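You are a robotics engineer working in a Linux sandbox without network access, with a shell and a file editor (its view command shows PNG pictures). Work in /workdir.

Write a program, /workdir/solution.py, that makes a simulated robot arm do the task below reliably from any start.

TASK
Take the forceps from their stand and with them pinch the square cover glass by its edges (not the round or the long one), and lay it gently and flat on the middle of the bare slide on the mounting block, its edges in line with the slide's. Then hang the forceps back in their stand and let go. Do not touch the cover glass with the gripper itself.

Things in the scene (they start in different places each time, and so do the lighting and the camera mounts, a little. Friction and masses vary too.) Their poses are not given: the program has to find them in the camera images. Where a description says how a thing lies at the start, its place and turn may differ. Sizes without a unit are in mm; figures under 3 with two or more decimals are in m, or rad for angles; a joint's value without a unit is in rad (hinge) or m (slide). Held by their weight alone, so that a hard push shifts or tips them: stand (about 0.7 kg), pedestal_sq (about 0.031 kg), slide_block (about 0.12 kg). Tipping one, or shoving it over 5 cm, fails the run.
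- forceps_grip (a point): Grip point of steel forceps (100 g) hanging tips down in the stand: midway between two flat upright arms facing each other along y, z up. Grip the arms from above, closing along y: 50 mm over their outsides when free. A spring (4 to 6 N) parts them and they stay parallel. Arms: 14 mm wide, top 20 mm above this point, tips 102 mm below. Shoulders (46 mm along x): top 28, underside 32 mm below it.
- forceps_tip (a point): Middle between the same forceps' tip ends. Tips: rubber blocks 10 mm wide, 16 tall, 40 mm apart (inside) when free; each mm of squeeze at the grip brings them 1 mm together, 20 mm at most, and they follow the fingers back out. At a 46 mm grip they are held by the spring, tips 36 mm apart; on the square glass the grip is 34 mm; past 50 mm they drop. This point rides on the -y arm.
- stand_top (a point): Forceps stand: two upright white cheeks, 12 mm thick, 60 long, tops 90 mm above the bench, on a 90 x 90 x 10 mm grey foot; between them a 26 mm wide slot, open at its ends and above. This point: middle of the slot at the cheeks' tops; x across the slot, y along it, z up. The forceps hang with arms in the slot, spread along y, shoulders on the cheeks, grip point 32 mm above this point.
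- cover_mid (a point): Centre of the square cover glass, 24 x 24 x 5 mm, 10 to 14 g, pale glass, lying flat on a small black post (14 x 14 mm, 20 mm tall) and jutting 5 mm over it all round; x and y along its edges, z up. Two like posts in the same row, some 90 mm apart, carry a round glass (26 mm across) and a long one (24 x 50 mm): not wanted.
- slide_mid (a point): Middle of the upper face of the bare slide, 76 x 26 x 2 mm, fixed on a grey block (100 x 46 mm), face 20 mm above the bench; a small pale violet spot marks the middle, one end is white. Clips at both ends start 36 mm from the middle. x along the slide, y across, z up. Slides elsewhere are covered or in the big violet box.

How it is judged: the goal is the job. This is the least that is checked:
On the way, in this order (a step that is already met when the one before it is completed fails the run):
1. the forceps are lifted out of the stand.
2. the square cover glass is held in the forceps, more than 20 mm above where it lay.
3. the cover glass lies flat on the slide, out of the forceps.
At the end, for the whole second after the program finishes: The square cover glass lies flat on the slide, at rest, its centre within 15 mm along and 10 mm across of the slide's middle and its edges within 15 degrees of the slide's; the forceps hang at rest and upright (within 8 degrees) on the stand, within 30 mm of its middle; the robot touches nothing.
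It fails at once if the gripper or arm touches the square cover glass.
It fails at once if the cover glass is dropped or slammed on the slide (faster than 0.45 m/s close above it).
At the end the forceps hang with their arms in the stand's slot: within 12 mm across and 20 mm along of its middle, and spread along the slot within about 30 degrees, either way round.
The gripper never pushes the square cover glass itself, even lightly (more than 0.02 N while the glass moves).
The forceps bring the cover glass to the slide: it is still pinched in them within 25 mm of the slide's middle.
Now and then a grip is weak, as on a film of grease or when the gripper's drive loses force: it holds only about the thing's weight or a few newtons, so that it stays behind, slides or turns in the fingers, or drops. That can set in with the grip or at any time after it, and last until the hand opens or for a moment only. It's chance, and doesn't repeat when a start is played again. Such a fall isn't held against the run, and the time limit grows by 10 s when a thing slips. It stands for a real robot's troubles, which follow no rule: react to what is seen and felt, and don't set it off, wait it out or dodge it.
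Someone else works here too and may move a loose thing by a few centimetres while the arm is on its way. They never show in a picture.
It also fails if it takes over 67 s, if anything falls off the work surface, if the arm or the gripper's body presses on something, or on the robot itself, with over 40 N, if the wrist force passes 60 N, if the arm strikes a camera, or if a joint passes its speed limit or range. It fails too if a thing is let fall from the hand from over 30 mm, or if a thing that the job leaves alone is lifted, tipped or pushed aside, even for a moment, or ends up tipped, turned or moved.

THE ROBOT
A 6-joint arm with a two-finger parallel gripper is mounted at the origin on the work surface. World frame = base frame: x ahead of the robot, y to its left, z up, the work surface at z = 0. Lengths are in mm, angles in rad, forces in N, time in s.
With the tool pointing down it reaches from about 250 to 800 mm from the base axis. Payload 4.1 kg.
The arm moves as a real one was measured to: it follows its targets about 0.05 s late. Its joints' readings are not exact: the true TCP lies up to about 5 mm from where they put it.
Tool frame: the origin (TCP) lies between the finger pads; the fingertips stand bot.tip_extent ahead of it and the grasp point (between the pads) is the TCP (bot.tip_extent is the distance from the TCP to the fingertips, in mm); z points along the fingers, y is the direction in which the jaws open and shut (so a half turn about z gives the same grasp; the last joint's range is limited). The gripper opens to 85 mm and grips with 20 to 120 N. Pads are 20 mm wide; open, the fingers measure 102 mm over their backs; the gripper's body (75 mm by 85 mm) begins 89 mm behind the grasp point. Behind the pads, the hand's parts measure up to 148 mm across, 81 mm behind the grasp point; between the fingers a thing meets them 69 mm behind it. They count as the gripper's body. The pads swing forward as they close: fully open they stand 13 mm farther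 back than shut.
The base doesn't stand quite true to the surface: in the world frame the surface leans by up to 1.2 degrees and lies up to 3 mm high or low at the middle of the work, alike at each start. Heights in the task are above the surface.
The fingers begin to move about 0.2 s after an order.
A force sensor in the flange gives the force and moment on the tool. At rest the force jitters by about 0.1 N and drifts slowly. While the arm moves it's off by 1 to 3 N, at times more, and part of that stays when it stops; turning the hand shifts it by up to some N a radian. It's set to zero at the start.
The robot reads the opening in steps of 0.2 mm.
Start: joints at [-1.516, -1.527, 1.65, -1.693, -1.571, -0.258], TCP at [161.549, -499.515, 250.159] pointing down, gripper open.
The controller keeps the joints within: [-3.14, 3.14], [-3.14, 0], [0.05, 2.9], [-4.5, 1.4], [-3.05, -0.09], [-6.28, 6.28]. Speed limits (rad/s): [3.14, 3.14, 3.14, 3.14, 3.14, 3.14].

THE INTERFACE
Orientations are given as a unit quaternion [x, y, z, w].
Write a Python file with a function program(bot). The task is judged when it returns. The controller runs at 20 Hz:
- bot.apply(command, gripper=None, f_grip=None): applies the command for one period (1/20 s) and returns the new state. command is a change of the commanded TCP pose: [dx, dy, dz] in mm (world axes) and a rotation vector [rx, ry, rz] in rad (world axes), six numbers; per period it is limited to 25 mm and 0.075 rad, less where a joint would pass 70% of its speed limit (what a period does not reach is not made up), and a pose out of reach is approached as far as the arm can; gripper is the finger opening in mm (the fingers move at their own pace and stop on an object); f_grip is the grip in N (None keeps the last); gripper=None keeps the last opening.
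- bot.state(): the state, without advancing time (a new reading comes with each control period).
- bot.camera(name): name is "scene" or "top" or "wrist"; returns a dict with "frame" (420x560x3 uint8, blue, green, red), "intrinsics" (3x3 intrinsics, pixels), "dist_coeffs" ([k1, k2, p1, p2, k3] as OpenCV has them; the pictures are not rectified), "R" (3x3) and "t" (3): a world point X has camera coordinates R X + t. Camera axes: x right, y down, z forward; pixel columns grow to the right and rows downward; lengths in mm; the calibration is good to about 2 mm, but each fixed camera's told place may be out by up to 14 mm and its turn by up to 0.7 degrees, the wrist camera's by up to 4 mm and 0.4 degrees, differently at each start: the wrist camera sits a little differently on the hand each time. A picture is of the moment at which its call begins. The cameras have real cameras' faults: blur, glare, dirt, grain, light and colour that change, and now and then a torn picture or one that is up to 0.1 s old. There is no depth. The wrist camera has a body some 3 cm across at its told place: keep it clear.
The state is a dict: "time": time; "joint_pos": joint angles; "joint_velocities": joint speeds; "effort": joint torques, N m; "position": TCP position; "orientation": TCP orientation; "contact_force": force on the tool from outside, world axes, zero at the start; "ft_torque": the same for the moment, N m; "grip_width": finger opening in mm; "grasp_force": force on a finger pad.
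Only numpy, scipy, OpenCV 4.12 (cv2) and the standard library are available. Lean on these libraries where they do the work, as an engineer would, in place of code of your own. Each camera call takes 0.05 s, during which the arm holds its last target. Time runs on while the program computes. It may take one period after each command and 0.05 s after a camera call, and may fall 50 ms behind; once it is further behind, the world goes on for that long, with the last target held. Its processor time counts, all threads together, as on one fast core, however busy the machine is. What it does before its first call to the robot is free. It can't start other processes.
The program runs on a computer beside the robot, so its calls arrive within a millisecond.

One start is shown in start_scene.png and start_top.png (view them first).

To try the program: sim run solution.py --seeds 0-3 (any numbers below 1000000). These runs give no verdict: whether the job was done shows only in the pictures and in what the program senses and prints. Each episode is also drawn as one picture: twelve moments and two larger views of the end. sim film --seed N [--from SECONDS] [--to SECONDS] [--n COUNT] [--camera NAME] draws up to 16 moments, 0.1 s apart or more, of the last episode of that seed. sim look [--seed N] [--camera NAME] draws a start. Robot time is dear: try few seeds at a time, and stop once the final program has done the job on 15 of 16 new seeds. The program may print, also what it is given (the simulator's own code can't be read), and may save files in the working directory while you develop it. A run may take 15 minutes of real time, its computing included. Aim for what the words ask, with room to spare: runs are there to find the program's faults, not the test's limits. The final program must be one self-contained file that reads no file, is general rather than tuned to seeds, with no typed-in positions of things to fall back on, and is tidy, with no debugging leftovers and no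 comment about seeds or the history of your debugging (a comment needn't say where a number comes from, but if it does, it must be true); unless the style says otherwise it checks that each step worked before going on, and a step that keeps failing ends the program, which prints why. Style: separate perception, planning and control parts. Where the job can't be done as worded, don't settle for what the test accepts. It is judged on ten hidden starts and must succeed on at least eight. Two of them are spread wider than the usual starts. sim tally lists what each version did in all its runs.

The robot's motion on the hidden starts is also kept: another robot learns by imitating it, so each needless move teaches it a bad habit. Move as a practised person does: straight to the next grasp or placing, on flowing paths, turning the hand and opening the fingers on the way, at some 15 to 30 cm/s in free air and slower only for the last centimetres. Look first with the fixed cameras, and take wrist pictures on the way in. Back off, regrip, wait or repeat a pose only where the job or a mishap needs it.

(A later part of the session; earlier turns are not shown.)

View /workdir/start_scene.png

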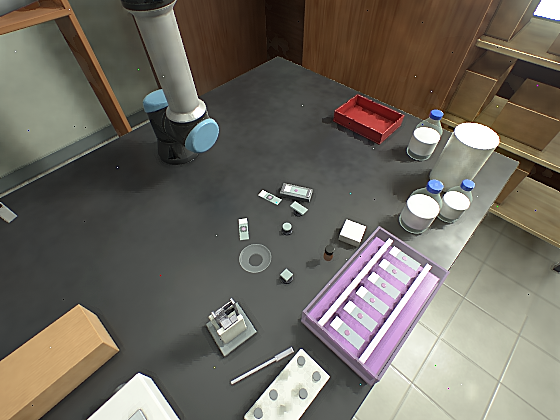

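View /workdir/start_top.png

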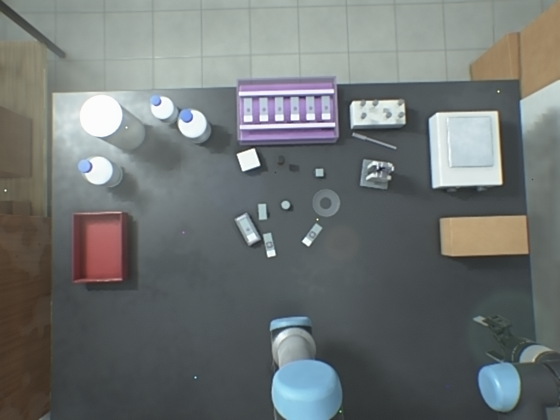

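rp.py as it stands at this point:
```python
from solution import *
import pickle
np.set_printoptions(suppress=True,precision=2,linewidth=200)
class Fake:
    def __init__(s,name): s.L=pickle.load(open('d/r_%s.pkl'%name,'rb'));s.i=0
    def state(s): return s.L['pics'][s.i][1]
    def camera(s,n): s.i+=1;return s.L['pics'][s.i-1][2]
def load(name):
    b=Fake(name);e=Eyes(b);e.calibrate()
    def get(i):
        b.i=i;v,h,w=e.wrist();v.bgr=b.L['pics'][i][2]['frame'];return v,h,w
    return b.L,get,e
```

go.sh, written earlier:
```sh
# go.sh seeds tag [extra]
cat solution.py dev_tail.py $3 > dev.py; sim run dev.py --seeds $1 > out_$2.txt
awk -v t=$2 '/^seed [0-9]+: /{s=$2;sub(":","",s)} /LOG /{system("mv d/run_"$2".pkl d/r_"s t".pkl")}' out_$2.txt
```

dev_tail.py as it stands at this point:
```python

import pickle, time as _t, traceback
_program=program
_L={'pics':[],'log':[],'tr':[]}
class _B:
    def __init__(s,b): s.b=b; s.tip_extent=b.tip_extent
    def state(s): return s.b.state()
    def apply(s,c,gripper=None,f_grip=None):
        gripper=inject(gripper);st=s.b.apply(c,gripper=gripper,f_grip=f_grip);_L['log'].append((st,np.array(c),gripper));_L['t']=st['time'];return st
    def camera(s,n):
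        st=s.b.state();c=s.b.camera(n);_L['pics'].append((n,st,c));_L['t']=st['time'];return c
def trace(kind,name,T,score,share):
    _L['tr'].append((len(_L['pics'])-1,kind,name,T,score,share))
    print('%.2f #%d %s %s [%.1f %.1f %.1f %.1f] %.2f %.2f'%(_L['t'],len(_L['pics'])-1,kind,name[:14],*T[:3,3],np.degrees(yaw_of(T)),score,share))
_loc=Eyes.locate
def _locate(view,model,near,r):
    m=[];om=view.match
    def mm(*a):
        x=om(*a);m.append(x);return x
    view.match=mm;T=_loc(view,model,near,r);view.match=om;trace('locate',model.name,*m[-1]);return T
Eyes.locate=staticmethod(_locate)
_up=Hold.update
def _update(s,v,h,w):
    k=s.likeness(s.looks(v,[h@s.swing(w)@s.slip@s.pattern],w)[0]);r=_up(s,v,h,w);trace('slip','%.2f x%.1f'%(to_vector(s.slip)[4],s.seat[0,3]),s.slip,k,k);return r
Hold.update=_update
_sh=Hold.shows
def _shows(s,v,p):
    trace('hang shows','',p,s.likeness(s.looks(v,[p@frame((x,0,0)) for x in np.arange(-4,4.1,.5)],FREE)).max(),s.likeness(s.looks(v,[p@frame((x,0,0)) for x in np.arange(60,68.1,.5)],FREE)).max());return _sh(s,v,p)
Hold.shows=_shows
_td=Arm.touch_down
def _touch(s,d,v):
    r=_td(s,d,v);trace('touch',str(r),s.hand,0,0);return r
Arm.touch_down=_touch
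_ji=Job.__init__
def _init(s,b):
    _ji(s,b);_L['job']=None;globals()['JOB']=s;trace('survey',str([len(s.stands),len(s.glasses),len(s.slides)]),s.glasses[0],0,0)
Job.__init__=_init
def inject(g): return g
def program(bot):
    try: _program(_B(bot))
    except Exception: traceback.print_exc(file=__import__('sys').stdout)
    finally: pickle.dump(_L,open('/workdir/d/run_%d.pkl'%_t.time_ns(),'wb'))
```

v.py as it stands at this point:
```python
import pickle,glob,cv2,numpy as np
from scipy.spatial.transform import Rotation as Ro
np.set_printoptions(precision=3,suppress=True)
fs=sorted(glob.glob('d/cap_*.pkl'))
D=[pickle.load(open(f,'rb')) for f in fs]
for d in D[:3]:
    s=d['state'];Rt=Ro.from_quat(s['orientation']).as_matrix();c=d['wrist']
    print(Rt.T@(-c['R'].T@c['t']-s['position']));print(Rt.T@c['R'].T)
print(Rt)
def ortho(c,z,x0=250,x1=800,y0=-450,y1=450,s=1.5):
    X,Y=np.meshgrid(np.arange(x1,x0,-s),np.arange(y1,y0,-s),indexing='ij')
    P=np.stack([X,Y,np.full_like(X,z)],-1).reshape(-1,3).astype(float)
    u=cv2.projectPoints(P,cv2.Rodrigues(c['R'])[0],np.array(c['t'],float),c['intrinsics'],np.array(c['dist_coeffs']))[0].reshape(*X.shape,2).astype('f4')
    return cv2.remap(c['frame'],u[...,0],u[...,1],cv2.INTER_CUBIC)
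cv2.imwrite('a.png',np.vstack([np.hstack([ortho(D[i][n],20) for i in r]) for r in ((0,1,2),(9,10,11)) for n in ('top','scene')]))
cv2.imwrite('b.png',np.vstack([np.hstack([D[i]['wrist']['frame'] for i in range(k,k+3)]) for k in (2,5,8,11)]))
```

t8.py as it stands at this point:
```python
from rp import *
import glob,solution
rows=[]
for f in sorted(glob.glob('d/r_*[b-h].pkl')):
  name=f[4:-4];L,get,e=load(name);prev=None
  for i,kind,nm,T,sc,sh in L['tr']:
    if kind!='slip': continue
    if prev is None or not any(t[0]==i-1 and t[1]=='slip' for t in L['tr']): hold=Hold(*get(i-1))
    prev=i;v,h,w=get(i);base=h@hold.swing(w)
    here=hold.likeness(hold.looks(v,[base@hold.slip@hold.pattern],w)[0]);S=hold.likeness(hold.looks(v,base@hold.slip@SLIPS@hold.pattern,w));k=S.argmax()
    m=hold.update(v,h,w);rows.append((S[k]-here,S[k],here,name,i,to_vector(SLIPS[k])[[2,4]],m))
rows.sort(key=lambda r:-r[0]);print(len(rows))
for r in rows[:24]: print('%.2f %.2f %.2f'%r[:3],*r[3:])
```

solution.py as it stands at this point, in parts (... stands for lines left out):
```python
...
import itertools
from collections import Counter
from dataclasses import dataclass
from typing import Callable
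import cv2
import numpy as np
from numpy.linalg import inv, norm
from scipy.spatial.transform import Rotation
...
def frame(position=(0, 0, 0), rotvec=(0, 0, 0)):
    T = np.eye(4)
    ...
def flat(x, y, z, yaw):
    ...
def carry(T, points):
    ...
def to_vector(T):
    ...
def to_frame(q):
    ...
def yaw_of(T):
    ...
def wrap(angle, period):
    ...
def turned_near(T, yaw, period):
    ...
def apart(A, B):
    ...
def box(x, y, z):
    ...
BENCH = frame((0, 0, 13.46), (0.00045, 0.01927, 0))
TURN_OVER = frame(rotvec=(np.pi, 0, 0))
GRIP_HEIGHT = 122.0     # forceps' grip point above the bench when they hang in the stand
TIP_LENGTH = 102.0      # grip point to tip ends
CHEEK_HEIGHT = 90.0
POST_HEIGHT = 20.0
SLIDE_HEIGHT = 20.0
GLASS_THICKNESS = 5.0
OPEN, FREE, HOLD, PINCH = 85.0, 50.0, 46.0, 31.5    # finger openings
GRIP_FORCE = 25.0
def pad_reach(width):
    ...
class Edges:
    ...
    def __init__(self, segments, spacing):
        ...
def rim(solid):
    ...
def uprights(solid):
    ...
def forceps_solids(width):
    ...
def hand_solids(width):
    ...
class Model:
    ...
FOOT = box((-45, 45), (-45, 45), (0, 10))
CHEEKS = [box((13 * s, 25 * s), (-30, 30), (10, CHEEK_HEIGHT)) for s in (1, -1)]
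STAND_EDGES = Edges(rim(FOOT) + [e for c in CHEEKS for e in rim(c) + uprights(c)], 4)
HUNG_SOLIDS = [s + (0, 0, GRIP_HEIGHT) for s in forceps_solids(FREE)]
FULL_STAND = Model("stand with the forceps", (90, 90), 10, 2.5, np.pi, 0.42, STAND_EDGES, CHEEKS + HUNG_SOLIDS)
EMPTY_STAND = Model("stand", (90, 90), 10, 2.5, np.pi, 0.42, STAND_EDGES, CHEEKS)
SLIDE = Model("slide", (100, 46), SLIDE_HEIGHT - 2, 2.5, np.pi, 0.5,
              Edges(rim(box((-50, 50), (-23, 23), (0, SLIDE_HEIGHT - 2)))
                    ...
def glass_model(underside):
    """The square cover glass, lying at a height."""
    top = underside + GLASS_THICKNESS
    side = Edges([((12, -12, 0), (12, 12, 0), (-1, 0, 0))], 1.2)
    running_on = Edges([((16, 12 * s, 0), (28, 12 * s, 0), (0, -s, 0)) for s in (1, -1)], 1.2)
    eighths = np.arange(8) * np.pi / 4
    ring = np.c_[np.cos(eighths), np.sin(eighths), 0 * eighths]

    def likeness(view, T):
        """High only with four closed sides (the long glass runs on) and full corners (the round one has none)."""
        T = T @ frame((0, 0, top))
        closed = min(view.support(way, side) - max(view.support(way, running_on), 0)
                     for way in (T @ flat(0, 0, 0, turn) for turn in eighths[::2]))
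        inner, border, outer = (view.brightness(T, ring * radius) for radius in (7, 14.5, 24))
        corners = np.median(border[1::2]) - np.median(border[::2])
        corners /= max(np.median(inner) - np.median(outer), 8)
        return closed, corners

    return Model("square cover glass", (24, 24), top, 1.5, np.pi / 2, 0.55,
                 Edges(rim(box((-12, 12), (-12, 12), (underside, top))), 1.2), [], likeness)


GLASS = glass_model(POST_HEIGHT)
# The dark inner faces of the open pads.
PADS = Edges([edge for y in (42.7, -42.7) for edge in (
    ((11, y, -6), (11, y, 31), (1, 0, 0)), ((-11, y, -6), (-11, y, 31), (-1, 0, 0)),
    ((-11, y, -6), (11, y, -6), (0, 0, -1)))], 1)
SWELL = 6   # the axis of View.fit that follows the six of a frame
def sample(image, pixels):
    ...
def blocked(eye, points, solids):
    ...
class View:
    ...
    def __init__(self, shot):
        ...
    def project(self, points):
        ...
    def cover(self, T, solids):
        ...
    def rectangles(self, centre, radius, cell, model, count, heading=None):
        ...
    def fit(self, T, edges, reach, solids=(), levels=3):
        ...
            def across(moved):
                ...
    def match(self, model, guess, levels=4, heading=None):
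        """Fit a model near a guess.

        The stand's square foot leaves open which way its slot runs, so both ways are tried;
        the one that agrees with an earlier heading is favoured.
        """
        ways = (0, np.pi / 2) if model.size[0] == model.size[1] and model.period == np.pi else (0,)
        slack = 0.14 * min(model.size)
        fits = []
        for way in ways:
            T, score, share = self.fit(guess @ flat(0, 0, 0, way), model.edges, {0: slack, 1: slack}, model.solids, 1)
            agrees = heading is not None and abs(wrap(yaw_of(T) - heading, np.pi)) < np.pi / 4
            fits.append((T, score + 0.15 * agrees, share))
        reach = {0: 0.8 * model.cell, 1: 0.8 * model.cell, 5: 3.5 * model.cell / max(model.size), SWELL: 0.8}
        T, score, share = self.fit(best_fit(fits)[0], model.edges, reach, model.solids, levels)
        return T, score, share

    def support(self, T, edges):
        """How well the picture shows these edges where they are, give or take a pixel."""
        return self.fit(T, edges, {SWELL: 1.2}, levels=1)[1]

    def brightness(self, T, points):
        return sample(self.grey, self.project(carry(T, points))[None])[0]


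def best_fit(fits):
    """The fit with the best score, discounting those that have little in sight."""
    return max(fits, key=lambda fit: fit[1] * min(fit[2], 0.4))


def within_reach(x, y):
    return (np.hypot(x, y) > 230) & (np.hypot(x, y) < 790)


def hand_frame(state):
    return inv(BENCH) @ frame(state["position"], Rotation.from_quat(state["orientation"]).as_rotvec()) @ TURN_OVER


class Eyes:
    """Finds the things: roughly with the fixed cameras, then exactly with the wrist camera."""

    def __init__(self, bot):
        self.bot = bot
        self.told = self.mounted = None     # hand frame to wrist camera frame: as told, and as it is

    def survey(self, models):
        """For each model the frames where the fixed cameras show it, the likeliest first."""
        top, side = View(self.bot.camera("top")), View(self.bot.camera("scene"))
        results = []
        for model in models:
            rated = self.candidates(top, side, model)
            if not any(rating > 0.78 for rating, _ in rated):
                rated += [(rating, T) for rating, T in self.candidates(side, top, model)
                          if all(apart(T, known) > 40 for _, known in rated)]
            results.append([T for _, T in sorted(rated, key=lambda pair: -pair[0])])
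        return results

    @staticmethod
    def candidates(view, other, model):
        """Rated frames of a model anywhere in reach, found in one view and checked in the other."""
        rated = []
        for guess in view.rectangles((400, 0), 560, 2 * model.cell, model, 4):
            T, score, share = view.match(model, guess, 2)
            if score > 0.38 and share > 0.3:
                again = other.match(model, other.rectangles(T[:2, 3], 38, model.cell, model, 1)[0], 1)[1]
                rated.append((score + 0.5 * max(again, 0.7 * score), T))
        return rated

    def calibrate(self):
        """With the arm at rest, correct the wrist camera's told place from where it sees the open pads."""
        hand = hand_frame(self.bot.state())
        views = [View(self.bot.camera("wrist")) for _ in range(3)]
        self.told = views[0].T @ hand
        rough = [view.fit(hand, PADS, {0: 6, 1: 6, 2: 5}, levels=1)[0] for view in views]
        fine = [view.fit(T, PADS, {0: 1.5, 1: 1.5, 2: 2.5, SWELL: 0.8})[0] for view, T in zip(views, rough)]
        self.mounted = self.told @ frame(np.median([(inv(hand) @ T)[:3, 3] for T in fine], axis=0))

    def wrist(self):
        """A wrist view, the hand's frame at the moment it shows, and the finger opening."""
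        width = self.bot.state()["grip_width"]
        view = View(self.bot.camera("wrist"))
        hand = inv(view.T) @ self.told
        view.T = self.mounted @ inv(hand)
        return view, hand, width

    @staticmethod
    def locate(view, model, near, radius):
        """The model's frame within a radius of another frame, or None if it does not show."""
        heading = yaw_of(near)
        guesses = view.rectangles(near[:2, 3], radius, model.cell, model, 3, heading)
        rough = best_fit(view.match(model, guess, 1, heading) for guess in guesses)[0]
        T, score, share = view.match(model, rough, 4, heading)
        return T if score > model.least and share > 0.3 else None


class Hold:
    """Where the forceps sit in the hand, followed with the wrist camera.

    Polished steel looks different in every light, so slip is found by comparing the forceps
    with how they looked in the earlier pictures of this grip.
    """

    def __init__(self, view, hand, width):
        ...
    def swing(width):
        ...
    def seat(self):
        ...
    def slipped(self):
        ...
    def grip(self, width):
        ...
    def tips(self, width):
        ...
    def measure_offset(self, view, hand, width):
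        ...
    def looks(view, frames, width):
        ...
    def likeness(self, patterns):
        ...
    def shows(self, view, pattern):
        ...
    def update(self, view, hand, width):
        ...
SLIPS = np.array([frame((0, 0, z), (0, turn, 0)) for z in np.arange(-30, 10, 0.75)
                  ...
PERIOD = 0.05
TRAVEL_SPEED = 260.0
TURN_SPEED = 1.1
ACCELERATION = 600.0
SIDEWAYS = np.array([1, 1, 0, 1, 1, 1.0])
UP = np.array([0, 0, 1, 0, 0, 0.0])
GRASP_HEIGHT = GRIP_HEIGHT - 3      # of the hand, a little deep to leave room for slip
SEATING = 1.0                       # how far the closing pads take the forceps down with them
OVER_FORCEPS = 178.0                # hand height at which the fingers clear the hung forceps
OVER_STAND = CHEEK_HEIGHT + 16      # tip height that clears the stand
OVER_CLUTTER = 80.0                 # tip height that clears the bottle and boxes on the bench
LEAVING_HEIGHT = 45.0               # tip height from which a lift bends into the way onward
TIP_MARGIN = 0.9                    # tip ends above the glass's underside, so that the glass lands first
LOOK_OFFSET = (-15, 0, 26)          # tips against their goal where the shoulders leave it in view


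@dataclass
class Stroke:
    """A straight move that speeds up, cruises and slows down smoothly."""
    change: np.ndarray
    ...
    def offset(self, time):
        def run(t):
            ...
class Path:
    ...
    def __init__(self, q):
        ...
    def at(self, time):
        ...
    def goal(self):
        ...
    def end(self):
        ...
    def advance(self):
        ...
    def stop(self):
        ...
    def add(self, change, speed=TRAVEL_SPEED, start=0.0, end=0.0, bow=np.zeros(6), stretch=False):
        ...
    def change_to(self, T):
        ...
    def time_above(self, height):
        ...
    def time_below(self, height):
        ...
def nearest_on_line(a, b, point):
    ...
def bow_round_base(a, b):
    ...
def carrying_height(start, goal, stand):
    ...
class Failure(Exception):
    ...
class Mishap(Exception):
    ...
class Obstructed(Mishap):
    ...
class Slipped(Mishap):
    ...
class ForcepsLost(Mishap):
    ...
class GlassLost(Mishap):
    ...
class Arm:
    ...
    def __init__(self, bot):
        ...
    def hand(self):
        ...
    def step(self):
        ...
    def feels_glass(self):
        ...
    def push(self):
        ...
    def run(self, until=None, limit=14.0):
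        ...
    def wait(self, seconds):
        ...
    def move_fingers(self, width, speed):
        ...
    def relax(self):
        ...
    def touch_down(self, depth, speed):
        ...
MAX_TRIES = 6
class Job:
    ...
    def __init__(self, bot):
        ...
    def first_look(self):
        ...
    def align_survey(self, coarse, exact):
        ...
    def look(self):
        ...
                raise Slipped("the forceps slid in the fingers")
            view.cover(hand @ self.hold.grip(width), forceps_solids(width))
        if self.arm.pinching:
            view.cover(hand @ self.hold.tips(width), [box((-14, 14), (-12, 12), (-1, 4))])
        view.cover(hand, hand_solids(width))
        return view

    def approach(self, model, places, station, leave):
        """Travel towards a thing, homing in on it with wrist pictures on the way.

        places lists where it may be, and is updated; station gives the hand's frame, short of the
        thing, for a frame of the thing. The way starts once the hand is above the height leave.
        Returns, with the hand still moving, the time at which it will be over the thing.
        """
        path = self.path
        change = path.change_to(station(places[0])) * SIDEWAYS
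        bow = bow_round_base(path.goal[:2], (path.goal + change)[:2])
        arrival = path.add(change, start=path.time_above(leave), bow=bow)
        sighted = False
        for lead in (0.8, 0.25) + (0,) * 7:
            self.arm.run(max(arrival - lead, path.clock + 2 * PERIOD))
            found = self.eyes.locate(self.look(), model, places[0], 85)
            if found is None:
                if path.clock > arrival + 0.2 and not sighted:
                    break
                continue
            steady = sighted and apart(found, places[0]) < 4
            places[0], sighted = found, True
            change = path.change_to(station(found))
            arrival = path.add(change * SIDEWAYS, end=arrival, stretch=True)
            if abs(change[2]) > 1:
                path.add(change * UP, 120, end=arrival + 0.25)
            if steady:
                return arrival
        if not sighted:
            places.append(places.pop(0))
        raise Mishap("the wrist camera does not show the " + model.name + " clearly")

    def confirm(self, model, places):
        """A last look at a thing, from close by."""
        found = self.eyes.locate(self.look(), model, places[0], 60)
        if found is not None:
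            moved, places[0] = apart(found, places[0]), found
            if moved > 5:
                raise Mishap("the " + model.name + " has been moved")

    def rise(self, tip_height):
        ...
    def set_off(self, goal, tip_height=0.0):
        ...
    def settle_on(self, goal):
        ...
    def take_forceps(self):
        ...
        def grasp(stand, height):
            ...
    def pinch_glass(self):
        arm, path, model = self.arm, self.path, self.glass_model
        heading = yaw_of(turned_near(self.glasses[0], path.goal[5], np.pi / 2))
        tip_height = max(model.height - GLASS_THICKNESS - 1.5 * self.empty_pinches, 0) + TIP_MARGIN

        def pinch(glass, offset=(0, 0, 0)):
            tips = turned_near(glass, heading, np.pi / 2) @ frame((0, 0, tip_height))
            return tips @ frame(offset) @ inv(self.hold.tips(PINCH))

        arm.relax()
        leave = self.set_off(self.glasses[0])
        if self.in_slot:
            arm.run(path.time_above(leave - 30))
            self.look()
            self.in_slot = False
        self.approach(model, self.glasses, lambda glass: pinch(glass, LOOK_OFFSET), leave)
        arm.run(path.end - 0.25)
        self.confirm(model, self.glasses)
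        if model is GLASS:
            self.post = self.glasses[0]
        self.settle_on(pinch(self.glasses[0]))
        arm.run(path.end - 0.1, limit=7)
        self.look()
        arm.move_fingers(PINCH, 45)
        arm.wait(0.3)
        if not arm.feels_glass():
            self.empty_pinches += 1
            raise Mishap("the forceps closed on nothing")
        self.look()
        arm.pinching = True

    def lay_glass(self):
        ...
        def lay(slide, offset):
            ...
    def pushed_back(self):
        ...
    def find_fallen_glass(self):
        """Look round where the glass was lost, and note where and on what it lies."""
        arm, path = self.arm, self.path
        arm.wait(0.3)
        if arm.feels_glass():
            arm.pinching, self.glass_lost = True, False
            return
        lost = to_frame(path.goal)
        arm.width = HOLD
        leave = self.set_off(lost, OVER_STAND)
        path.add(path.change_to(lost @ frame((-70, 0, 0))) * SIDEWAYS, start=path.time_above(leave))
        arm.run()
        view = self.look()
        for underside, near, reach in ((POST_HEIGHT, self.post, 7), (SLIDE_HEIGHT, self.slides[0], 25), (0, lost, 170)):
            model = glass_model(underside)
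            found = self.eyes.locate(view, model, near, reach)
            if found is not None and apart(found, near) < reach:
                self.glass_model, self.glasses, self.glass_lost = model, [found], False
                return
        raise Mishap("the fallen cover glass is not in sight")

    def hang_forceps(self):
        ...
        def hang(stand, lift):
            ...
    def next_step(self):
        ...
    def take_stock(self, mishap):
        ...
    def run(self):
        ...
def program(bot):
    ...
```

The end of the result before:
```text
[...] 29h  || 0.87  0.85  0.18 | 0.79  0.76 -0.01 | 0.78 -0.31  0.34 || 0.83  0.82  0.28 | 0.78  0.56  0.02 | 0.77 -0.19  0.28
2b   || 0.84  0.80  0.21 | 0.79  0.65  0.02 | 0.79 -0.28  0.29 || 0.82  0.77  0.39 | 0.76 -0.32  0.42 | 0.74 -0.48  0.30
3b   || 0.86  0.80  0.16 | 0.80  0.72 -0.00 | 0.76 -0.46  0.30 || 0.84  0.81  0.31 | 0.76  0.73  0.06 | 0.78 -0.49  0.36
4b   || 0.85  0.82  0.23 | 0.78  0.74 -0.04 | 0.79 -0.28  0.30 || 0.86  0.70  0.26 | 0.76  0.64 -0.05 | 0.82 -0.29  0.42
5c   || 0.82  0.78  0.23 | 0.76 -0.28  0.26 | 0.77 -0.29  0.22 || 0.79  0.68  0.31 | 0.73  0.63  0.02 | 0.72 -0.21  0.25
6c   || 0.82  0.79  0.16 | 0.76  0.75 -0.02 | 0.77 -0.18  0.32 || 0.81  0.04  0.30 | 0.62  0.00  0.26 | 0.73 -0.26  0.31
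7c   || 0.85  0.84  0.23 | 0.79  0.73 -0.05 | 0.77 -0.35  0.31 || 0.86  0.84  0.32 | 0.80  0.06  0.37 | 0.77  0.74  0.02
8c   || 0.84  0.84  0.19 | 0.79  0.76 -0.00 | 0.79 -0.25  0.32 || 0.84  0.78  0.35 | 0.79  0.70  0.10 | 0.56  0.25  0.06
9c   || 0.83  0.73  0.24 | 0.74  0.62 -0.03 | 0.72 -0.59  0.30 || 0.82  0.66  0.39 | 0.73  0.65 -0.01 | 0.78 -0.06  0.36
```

```bash
cd /workdir; python3 - <<'E'
s=open('solution.py').read()
def rep(a,b):
    global s
    assert a in s,a
    s=s.replace(a,b,1)
def cut(a,b,new):
    global s
    i=s.index(a);j=s.index(b,i);s=s[:i]+new+s[j:]
rep('''        corners /= max(np.median(inner) - np.median(outer), 8)
        return closed, corners
''','''        return min(closed, 3 * corners / max(np.median(inner) - np.median(outer), 8))
''')
rep("top, 1.5, np.pi / 2, 0.55,","top, 1.5, np.pi / 2, 0.65,")
cut("        rated = []\n        for guess in view.rect","    def calibrate",'''        def rate(view, guess):
            T, score, share = view.match(model, guess, 2)
            if score < 0.42 or share < 0.3:
                return 0.0, T
            return (model.likeness(view, T) if model.likeness else score), T

        rated = []
        for guess in view.rectangles((400, 0), 560, 2 * model.cell, model, 6 if model.likeness else 4):
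            merit, T = rate(view, guess)
            if merit > 0.1:
                again = rate(other, other.rectangles(T[:2, 3], 38, model.cell, model, 1)[0])[0]
                rated.append((merit + 0.5 * max(again, 0.7 * merit), T))
        return rated

''')
cut("    def locate(","class Hold",'''    def locate(view, model, near, radius, known=False):
        """The model's frame within a radius of another frame, or None if it does not show.

        A thing with look-alikes has to show its marks, unless it is already known to lie just there.
        """
        heading = yaw_of(near)
        guesses = view.rectangles(near[:2, 3], radius, model.cell, model, 3 if radius < 100 else 6, heading)
        rough = [view.match(model, guess, 1, heading) for guess in guesses]
        for T, score, _ in sorted(rough, key=fit_quality, reverse=True):
            if score < 0.8 * model.least:
                continue
            T, score, share = view.match(model, T, 4, heading)
            if score > model.least and share > 0.3 and (
                    not model.likeness or (known and apart(T, near) < 3) or model.likeness(view, T) > 0.35):
                return T
        return None


''')
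cut("def best_fit","def within_reach",'''def fit_quality(fit):
    """A fit's score, discounted if it has little in sight."""
    _, score, share = fit
    return score * min(share, 0.4)


''')
rep('''        T, score, share = self.fit(best_fit(fits)[0], model.edges, reach, model.solids, levels)
        return T, score, share
''','''        return self.fit(max(fits, key=fit_quality)[0], model.edges, reach, model.solids, levels)
''')
rep('''            found = self.eyes.locate(self.look(), model, places[0], 85)
''','''            view = self.look()
            found = self.eyes.locate(view, model, places[0], 85, sighted)
''')
rep('''            places.append(places.pop(0))
''','''            elsewhere = self.eyes.locate(view, model, places[0], 220)
            places.append(places.pop(0))
            if elsewhere is not None:
                places.insert(0, elsewhere)
''')
rep("model, places[0], 60)","model, places[0], 60, True)")
rep("LOOK_OFFSET = (-15,","LOOK_OFFSET = (-20,")
open('solution.py','w').write(s)
t=open('dev_tail.py').read()
t=t.replace("def _locate(view,model,near,r):","def _locate(view,model,near,r,k=False):").replace("T=_loc(view,model,near,r);view.match=om;trace('locate',model.name,*m[-1])","T=_loc(view,model,near,r,k);view.match=om;trace('locate',model.name,m[-1][0],m[-1][1]*(1 if T is not None else -1),m[-1][2])")
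open('dev_tail.py','w').write(t)
E
cat > t12.py <<'E'
from rp import *
import glob,time
def surv(t,s):
    class B:
        def camera(_,n): return t if n=='top' else s
    t0=time.time();R=Eyes(B()).survey((FULL_STAND,GLASS,SLIDE));return R,time.time()-t0
for k,f in enumerate(sorted(glob.glob('d/cap_*.pkl'))):
    d=pickle.load(open(f,'rb'));R,dt=surv(d['top'],d['scene']);print(k,[r[0][:2,3].round().astype(int).tolist() for r in R],len(R[1]),end=' ; ' if k%2==0 else '\n')
n=miss=0
for f in sorted(glob.glob('d/r_*[b-h].pkl')):
    name=f[4:-4];L,get,e=load(name);R,dt=surv(L['pics'][3][2],L['pics'][4][2]);o=''
    for m,r in zip((FULL_STAND,GLASS,SLIDE),R):
        o+=' %3d'%apart(r[0],[t[3] for t in L['tr'] if t[1]=='locate' and t[2]==m.name][2])
    o+=' glass strict:'
    for i,kind,nm,T,sc,sh in L['tr']:
        if kind=='locate' and name[-1]!='f':
            m=[m for m in (FULL_STAND,EMPTY_STAND,GLASS,SLIDE) if m.name==nm][0]
            v,h,w=get(i);v.cover(h,hand_solids(w)+(forceps_solids(w) if m is not FULL_STAND else []))
            F=e.locate(v,m,T@frame((12,-9,0)),85)
            if m is GLASS: o+=' -' if F is None else ' %.1f'%apart(F,T)
            elif F is not None and apart(F,T)>3: o+=' (%s #%d off %.0f was %.2f %.2f)'%(nm,i,apart(F,T),sc,sh)
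            elif F is None and sh>.3 and sc>.5: o+=' (%s #%d lost)'%(nm,i)
    print(name,'%.2f'%dt,o)
E
python3 t12.py
```

```text
0 [[591, -241], [589, 136], [409, 127]] 1 ; 1 [[442, 349], [574, 99], [566, -243]] 1
2 [[454, 283], [524, 29], [506, -213]] 1 ; 3 [[392, -276], [472, 107], [665, 222]] 2
4 [[556, 268], [643, 80], [485, -158]] 2 ; 5 [[550, -254], [642, 198], [537, 235]] 1
6 [[498, 236], [620, 126], [584, -369]] 1 ; 7 [[463, 272], [532, -109], [444, -209]] 2
8 [[581, -219], [441, -57], [390, 305]] 1 ; 9 [[649, 238], [470, -136], [562, -259]] 1
10 [[491, -295], [653, 46], [568, 359]] 1 ; 11 [[414, 134], [649, 51], [520, -411]] 1
12 [[525, 309], [519, -62], [449, -259]] 1 ; 13 [[474, 110], [616, -16], [533, -249]] 1
14 [[488, -209], [567, 207], [564, 345]] 1 ; 15 [[491, -277], [448, -25], [510, 162]] 1
16 [[413, 362], [506, 191], [441, -336]] 1 ; 17 [[504, 264], [414, -160], [489, -251]] 1
18 [[452, -266], [540, -172], [441, 361]] 1 ; 19 [[505, 256], [470, 33], [571, -323]] 2
20 [[587, 302], [651, -76], [539, -271]] 1 ; 21 [[427, 280], [479, -49], [622, -225]] 1
22 [[372, -320], [427, 78], [528, 127]] 1 ; 23 [[602, 117], [582, -74], [472, -354]] 1
24 [[471, -206], [629, -7], [669, 160]] 1 ; 25 [[609, 276], [656, -127], [456, -132]] 1
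26 [[481, 261], [497, -26], [533, -315]] 1 ; 27 [[497, 172], [451, 73], [508, -200]] 2
28 [[508, -125], [475, 135], [562, 301]] 2 ; 29 [[466, -227], [564, 31], [409, 180]] 1
10c 0.33    3   5   7 glass strict: 0.1 0.1 0.0
11c 0.34   19  16  13 glass strict: 0.1 0.0 0.1
12c 0.33   14  10   6 glass strict: - - -
14d 0.38   15  16  14 glass strict: 0.1 0.0 0.1
15d 0.48    5   9   9 glass strict: 0.1 0.1 0.0
16d 0.48   11  13  29 glass strict: 0.1 0.0 0.0
17d 0.34   22  23  25 glass strict: 0.1 0.1 -
18d 0.35   15   9  29 glass strict: 0.1 0.0 -
19d 0.35   24  16  10 glass strict: 0.0 0.1 0.3
1b 0.34   26  23  21 glass strict: 0.0 0.0 -
20d 0.39   10   8  30 glass strict: 0.1 0.0 -
21d 0.46   17  17  17 glass strict: 0.1 0.1 -
22e 0.38    7   7   7 glass strict: 0.1 0.1 -
23e 0.34    8   5  34 glass strict: 0.0 0.0 -
24f 0.35   25  23  35 glass strict:
25f 0.45   13  10  10 glass strict:
26g 0.40   16  19  21 glass strict: 0.0 0.1 0.1
27g 0.33    8 160  38 glass strict: - - -
28h 0.31   17  20  19 glass strict: 0.1 0.1 -
29h 0.34    5   4   5 glass strict: 0.1 0.0 -
2b 0.32   10  13  18 glass strict: 0.1 0.1 0.0
3b 0.34    7   7  35 glass strict: 0.1 0.1 -
Traceback (most recent call last):
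  File "/workdir/t12.py", line 13, in <module>
    o+=' %3d'%apart(r[0],[t[3] for t in L['tr'] if t[1]=='locate' and t[2]==m.name][2])
                         ~~~~~~~~~~~~~~~~~~~~~~~~~~~~~~~~~~~~~~~~~~~~~~~~~~~~~~~~~~^^^
IndexError: list index out of range
```

```bash
cd /workdir; cat > t13.py <<'E'
from rp import *
L,get,e=load('12c');ims=[]
side = Edges([((12, -12, 0), (12, 12, 0), (-1, 0, 0))], 1.2)
ron = Edges([((16, 12 * s, 0), (28, 12 * s, 0), (0, -s, 0)) for s in (1, -1)], 1.2)
for i,kind,nm,T,sc,sh in L['tr']:
    if kind=='locate' and nm.startswith('square'):
        v,h,w=get(i);v.cover(h,hand_solids(w)+forceps_solids(w));F,s,share=v.match(GLASS,T)
        W=[F@flat(0,0,25,k*np.pi/2) for k in range(4)]
        print(i,s,share,GLASS.likeness(v,F),np.round([v.support(x,side) for x in W],2),np.round([v.support(x,ron) for x in W],2))
        u=v.project(carry(F,np.array([0,0,25.]))).astype(int);ims.append(cv2.resize(cv2.getRectSubPix(v.bgr,(130,130),tuple(map(float,u))),None,fx=4,fy=4))
cv2.imwrite('a.png',np.hstack(ims))
E
python3 t13.py
```

View /workdir/a.png

```text
10 0.9091895085126727 0.7375 0.0 [0.92 0.   0.9  0.91] [-0.06  0.   -0.07 -0.09]
11 0.9137323440048652 0.375 -0.06675669395513656 [0.   0.   0.   0.93] [ 0.07  0.   -0.56 -0.22]
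12 0.9337255656993301 0.7375 0.0 [0.93 0.   0.93 0.94] [ 0.04  0.   -0.27 -0.07]
```

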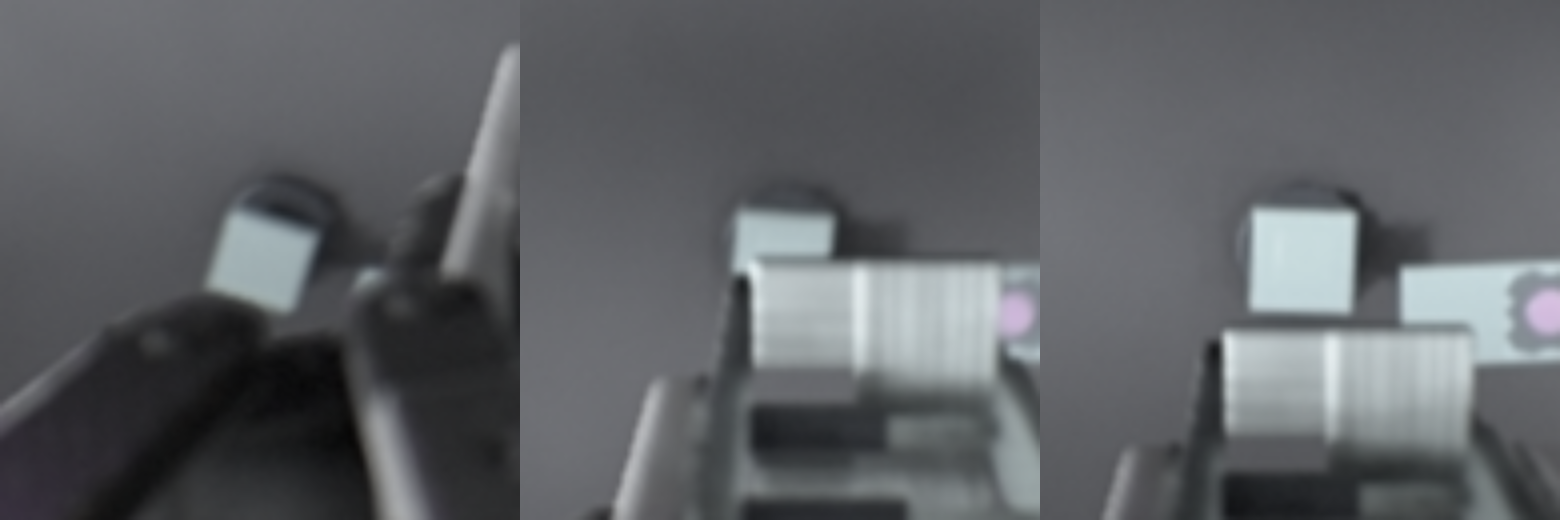

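```bash
cd /workdir; python3 - <<'E'
s=open('solution.py').read()
def rep(a,b):
    global s
    assert a in s,a
    s=s.replace(a,b,1)
rep('''            view = self.look()
            found = self.eyes.locate(view, model, places[0], 85, sighted)
''','''            found = self.eyes.locate(self.look(), model, places[0], 85, sighted)
''')
rep('''            elsewhere = self.eyes.locate(view, model, places[0], 220)
''','''            elsewhere = self.eyes.locate(self.look_from_behind(), model, places[0], 220)
''')
rep('''    def approach(self''','''    def look_from_behind(self, leave=0.0):
        """Draw back, once above the height leave, for a view of what the hand was hiding."""
        path = self.path
        path.add(path.change_to(to_frame(path.goal) @ frame((-70, 0, 0))) * SIDEWAYS, start=path.time_above(leave))
        self.arm.run()
        return self.look()

    def approach(self''')
rep('''        leave = self.set_off(lost, OVER_STAND)
        path.add(path.change_to(lost @ frame((-70, 0, 0))) * SIDEWAYS, start=path.time_above(leave))
        arm.run()
        view = self.look()
''','''        view = self.look_from_behind(self.set_off(lost, OVER_STAND))
''')
rep('''        if not sighted:
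            elsewhere''','''        if not sighted:
            leave = self.set_off(places[0], OVER_STAND) if self.hold else 0.0
            elsewhere''')
rep("self.look_from_behind(), model","self.look_from_behind(leave), model")
rep("def look_from_behind(self, leave=0.0)","def look_from_behind(self, leave)")
open('solution.py','w').write(s)
E
cat > fD.py <<'E'

_fl=Job.first_look
def _first(s):
    a,b,c=_fl(s);return a,[flat(579,-12,0,0)],c
Job.first_look=_first
E
sh go.sh 27 i inspect_tail.py; sh go.sh 12 j inspect_tail.py; sh go.sh 27 k fD.py; sh go.sh 24 l fB.py; for t in i j k l; do grep -E '^seed [0-9]+:|peaks|square|survey| s, [a-z_]+:|Stopped|Done|Error|File' out_$t.txt; done; sim tally | tail -5
```

```text
seed 27: ran (19.49 s, 0.24 s of it while the program computed)
  peaks (forces smoothed over 0.04 s; joint_speed as a share of its limit): {'wrist_N': 5.02, 'joint_speed': 0.3}; upsets: ['slide_block was moved 32 mm at 7.1 s']
    0.20 #4 survey [1, 1, 1] [462.9 -15.9 0.0 3.4] 0.00 0.00
    5.74 #10 locate square cover g [482.7 18.3 0.0 20.6] -0.94 0.57
    6.34 #11 locate square cover g [431.6 8.6 0.0 24.4] -0.76 0.70
    6.64 #12 locate square cover g [456.7 -14.2 0.0 3.7] 0.95 1.00
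    6.94 #13 locate square cover g [457.0 -14.0 0.0 3.7] 0.96 1.00
    7.19 #14 locate square cover g [456.7 -13.7 0.0 3.7] 0.96 1.00
    Done: the cover glass is on the slide and the forceps are back in the stand.
seed 12: ran (20.9 s, 0.25 s of it while the program computed)
  peaks (forces smoothed over 0.04 s; joint_speed as a share of its limit): {'wrist_N': 4.94, 'joint_speed': 0.34}
    0.20 #4 survey [1, 1, 1] [476.9 115.9 0.0 36.0] 0.00 0.00
    5.50 #10 locate square cover g [479.2 104.3 0.0 34.8] 0.92 1.00
    6.10 #11 locate square cover g [479.2 105.3 0.0 34.6] 0.93 0.51
    6.40 #12 locate square cover g [479.2 105.8 0.0 34.8] 0.94 1.00
    Done: the cover glass is on the slide and the forceps are back in the stand.
seed 27: ran (22.24 s, 0.24 s of it while the program computed)
  peaks (forces smoothed over 0.04 s; joint_speed as a share of its limit): {'wrist_N': 4.92, 'joint_speed': 0.26}; upsets: ['slide_block was moved 32 mm at 5.7 s']
    0.20 #4 survey [1, 1, 1] [579.0 -12.0 0.0 0.0] 0.00 0.00
    5.44 #10 locate square cover g [586.5 -81.2 0.0 11.2] -0.60 0.69
    6.04 #11 locate square cover g [586.3 -81.6 0.0 11.2] -0.67 1.00
    6.34 #12 locate square cover g [572.9 -11.6 0.0 0.0] -0.59 1.00
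    6.49 #13 locate square cover g [573.0 -11.4 0.0 0.0] -0.59 1.00
    6.64 #14 locate square cover g [572.8 -11.3 0.0 0.0] -0.59 1.00
    6.79 #15 locate square cover g [572.8 -11.3 0.0 0.0] -0.59 1.00
    7.54 #16 locate square cover g [476.2 26.0 0.0 21.5] 0.85 0.82
    7.5 s, pinch_glass: the wrist camera does not show the square cover glass clearly
    7.69 #17 locate square cover g [476.1 26.2 0.0 21.5] 0.85 0.82
    8.14 #18 locate square cover g [474.7 28.1 0.0 20.9] 0.84 1.00
    8.44 #19 locate square cover g [474.2 29.6 0.0 20.6] 0.85 1.00
    9.7 s, pinch_glass: the forceps closed on nothing
    10.24 #21 locate square cover g [477.0 31.5 0.0 20.6] -0.96 0.31
    10.59 #22 locate square cover g [476.1 30.2 0.0 20.6] -0.97 0.47
    10.89 #23 locate square cover g [474.3 29.5 0.0 20.9] 0.83 1.00
    11.19 #24 locate square cover g [474.1 29.6 0.0 20.9] 0.84 1.00
    11.24 #25 locate square cover g [474.3 29.6 0.0 20.9] 0.84 1.00
    12.5 s, pinch_glass: the forceps closed on nothing
    13.04 #27 locate square cover g [476.4 31.0 0.0 20.6] -0.97 0.30
    13.39 #28 locate square cover g [476.5 30.5 0.0 20.6] -0.96 0.49
    13.69 #29 locate square cover g [474.0 29.4 0.0 20.6] 0.84 1.00
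    13.99 #30 locate square cover g [474.0 29.5 0.0 20.9] 0.84 1.00
    14.04 #31 locate square cover g [474.0 29.5 0.0 19.9] 0.82 1.00
    15.3 s, pinch_glass: the forceps closed on nothing
    15.84 #33 locate square cover g [476.5 31.1 0.0 19.9] -0.97 0.29
    16.19 #34 locate square cover g [476.6 30.5 0.0 19.9] -0.97 0.44
    16.49 #35 locate square cover g [474.3 29.4 0.0 20.6] 0.82 1.00
    16.79 #36 locate square cover g [474.3 29.4 0.0 20.6] 0.82 1.00
    16.84 #37 locate square cover g [474.4 29.6 0.0 20.6] 0.83 1.00
    18.1 s, pinch_glass: the forceps closed on nothing
    18.64 #39 locate square cover g [477.6 31.2 0.0 20.9] -0.95 0.26
    19.04 #40 locate square cover g [476.3 30.4 0.0 20.9] -0.97 0.45
    19.34 #41 locate square cover g [473.9 29.3 0.0 20.6] 0.84 1.00
    19.64 #42 locate square cover g [474.0 29.4 0.0 20.9] 0.84 1.00
    19.69 #43 locate square cover g [474.2 29.5 0.0 20.6] 0.85 1.00
    20.9 s, pinch_glass: the forceps closed on nothing
    Stopped: pinch_glass keeps failing: the forceps closed on nothing
seed 24: ran (19.07 s, 0.27 s of it while the program computed)
  peaks (forces smoothed over 0.04 s; joint_speed as a share of its limit): {'wrist_N': 6.44, 'joint_speed': 0.31}; upsets: ['slide_block was moved 35 mm at 5.7 s']
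    0.20 #4 survey [2, 1, 2] [448.2 -17.0 0.0 -9.7] 0.00 0.00
    4.57 #10 locate square cover g [460.8 -37.2 0.0 83.2] 0.89 1.00
    5.17 #11 locate square cover g [461.3 -36.5 0.0 84.1] 0.90 1.00
    5.47 #12 locate square cover g [461.5 -37.0 0.0 83.5] 0.94 1.00
    8.1 s, lay_glass: the cover glass slipped out of the forceps
    9.07 #16 locate square cover g [439.3 -59.0 0.0 6.3] -0.13 1.00
    9.07 #16 locate square cover g [520.5 147.1 0.0 61.2] -0.26 1.00
    9.07 #16 locate square cover g [489.9 91.2 0.0 59.7] 0.93 1.00
    9.22 #17 locate square cover g [489.9 91.2 0.0 60.7] 0.93 1.00
    9.52 #18 locate square cover g [489.8 91.4 0.0 59.7] 0.91 1.00
    9.92 #19 locate square cover g [489.5 91.3 0.0 59.9] 0.94 1.00
    Done: the cover glass is on the slide and the forceps are back in the stand.
version 14, solution.py: 16 runs, on seeds 300-315; peak wrist force 6 N, highest fall 1 mm, largest shift of a thing to be left alone 0 mm
version 15, dev.py: 2 runs, on seeds 12,27; peak wrist force 5 N, highest fall 1 mm, largest shift of a thing to be left alone 0 mm
version 16, dev.py: 1 runs, on seeds 27; peak wrist force 5 N, highest fall 0 mm, largest shift of a thing to be left alone 0 mm
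version 17, dev.py: 1 runs, on seeds 24; peak wrist force 6 N, highest fall 73 mm, largest shift of a thing to be left alone 0 mm
The program as it stands hasn't run.
```

```bash
cd /workdir; python3 - <<'E'
s=open('solution.py').read()
def rep(a,b):
    global s
    assert a in s,a
    s=s.replace(a,b,1)
rep("(0, -s, 0)) for s in (1, -1)], 1.2)\n    eighths","(0, -s, 0)) for s in (1, -1)], 0.8)\n    eighths")
rep("view.support(way, side) - max(view.support(way, running_on), 0)","view.support(way, side, 0) - max(view.support(way, running_on, 1), 0)")
rep('''High only with four closed sides (the long glass runs on) and full corners (the round one has none).''','''High only with four closed sides (slides and the long glass run on) and corners (not the round one).''')
rep('''    def support(self, T, edges):
        """How well the picture shows these edges where they are, give or take a pixel."""
        return self.fit(T, edges, {SWELL: 1.2}, levels=1)[1]
''','''    def support(self, T, edges, if_hidden):
        """How well the picture shows these edges where they are, give or take a pixel."""
        _, score, share = self.fit(T, edges, {SWELL: 1.2}, levels=1)
        return score if share > 0 else if_hidden
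''')
rep("1.5 * self.empty_pinches","1.5 * min(self.empty_pinches, 2)")
open('solution.py','w').write(s)
E
cat > t14.py <<'E'
from rp import *
import glob
Tr=[];Fa=[];first=[]
for f in sorted(glob.glob('d/r_*[b-k].pkl')):
    name=f[4:-4]
    if name[-1]=='f': continue
    L,get,e=load(name);G=[t for t in L['tr'] if t[1]=='locate' and t[2].startswith('square')]
    truth=flat(456.8,-14,0,0) if name.startswith('27') else G[-1][3];o=''
    for i,(n,st,c) in enumerate(L['pics']):
        if i<5 or (name=='27k' and i>22): continue
        v,h,w=get(i);v.cover(h,hand_solids(w)+(forceps_solids(w) if w<60 else []));hit='-'
        for g in v.rectangles(h[:2,3],260,1.5,GLASS,6):
            F,s,share=v.match(GLASS,g)
            if s>.6 and share>.3:
                k=GLASS.likeness(v,F)
                if apart(F,truth)<8:
                    if k>0: Tr.append((s,k))
                    if s>.65 and k>.35: hit='Y'
                else: Fa.append((round(k,2),round(s,2),name,i,F[:2,3].round()))
        if i in [t[0] for t in G]: o+=hit
    first.append(name+':'+o)
print(*first);print(len(Tr),np.percentile(Tr,[0,5,20,50],axis=0));print(len(Fa))
for r in sorted(Fa,key=lambda r:-r[0])[:10]: print(*r)
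E
python3 t14.py
```

```text
10c:YY- 11c:Y-- 12c:--- 12j:--- 14d:YY- 15d:YY- 16d:YY- 17d:YY- 18d:YY- 19d:Y-- 1b:YY- 20d:YY- 21d:YY- 22e:YY- 23e:Y-- 26g:YY- 27g:--- 27i:--YY- 27k:------------ 28h:YY- 29h:-Y- 2b:YY- 3b:YY- 4b:YY- 5c:YY- 6c:Y-- 7c:YY- 8c:-Y- 9c:YY-
82 [[0.69 0.02]
 [0.78 0.37]
 [0.86 0.75]
 [0.9  0.87]]
1440
0.56 0.67 22e 15 [554. -80.]
0.5 0.61 8c 10 [694.  32.]
0.49 0.63 11c 16 [510. -84.]
0.42 0.66 21d 16 [ 583. -106.]
0.37 0.62 14d 19 [ 593. -101.]
0.36 0.61 28h 8 [452. 416.]
0.31 0.75 12j 22 [505. 394.]
0.3 0.61 9c 5 [ 591. -297.]
0.29 0.65 22e 24 [553. -81.]
0.28 0.63 22e 9 [552. -82.]
```

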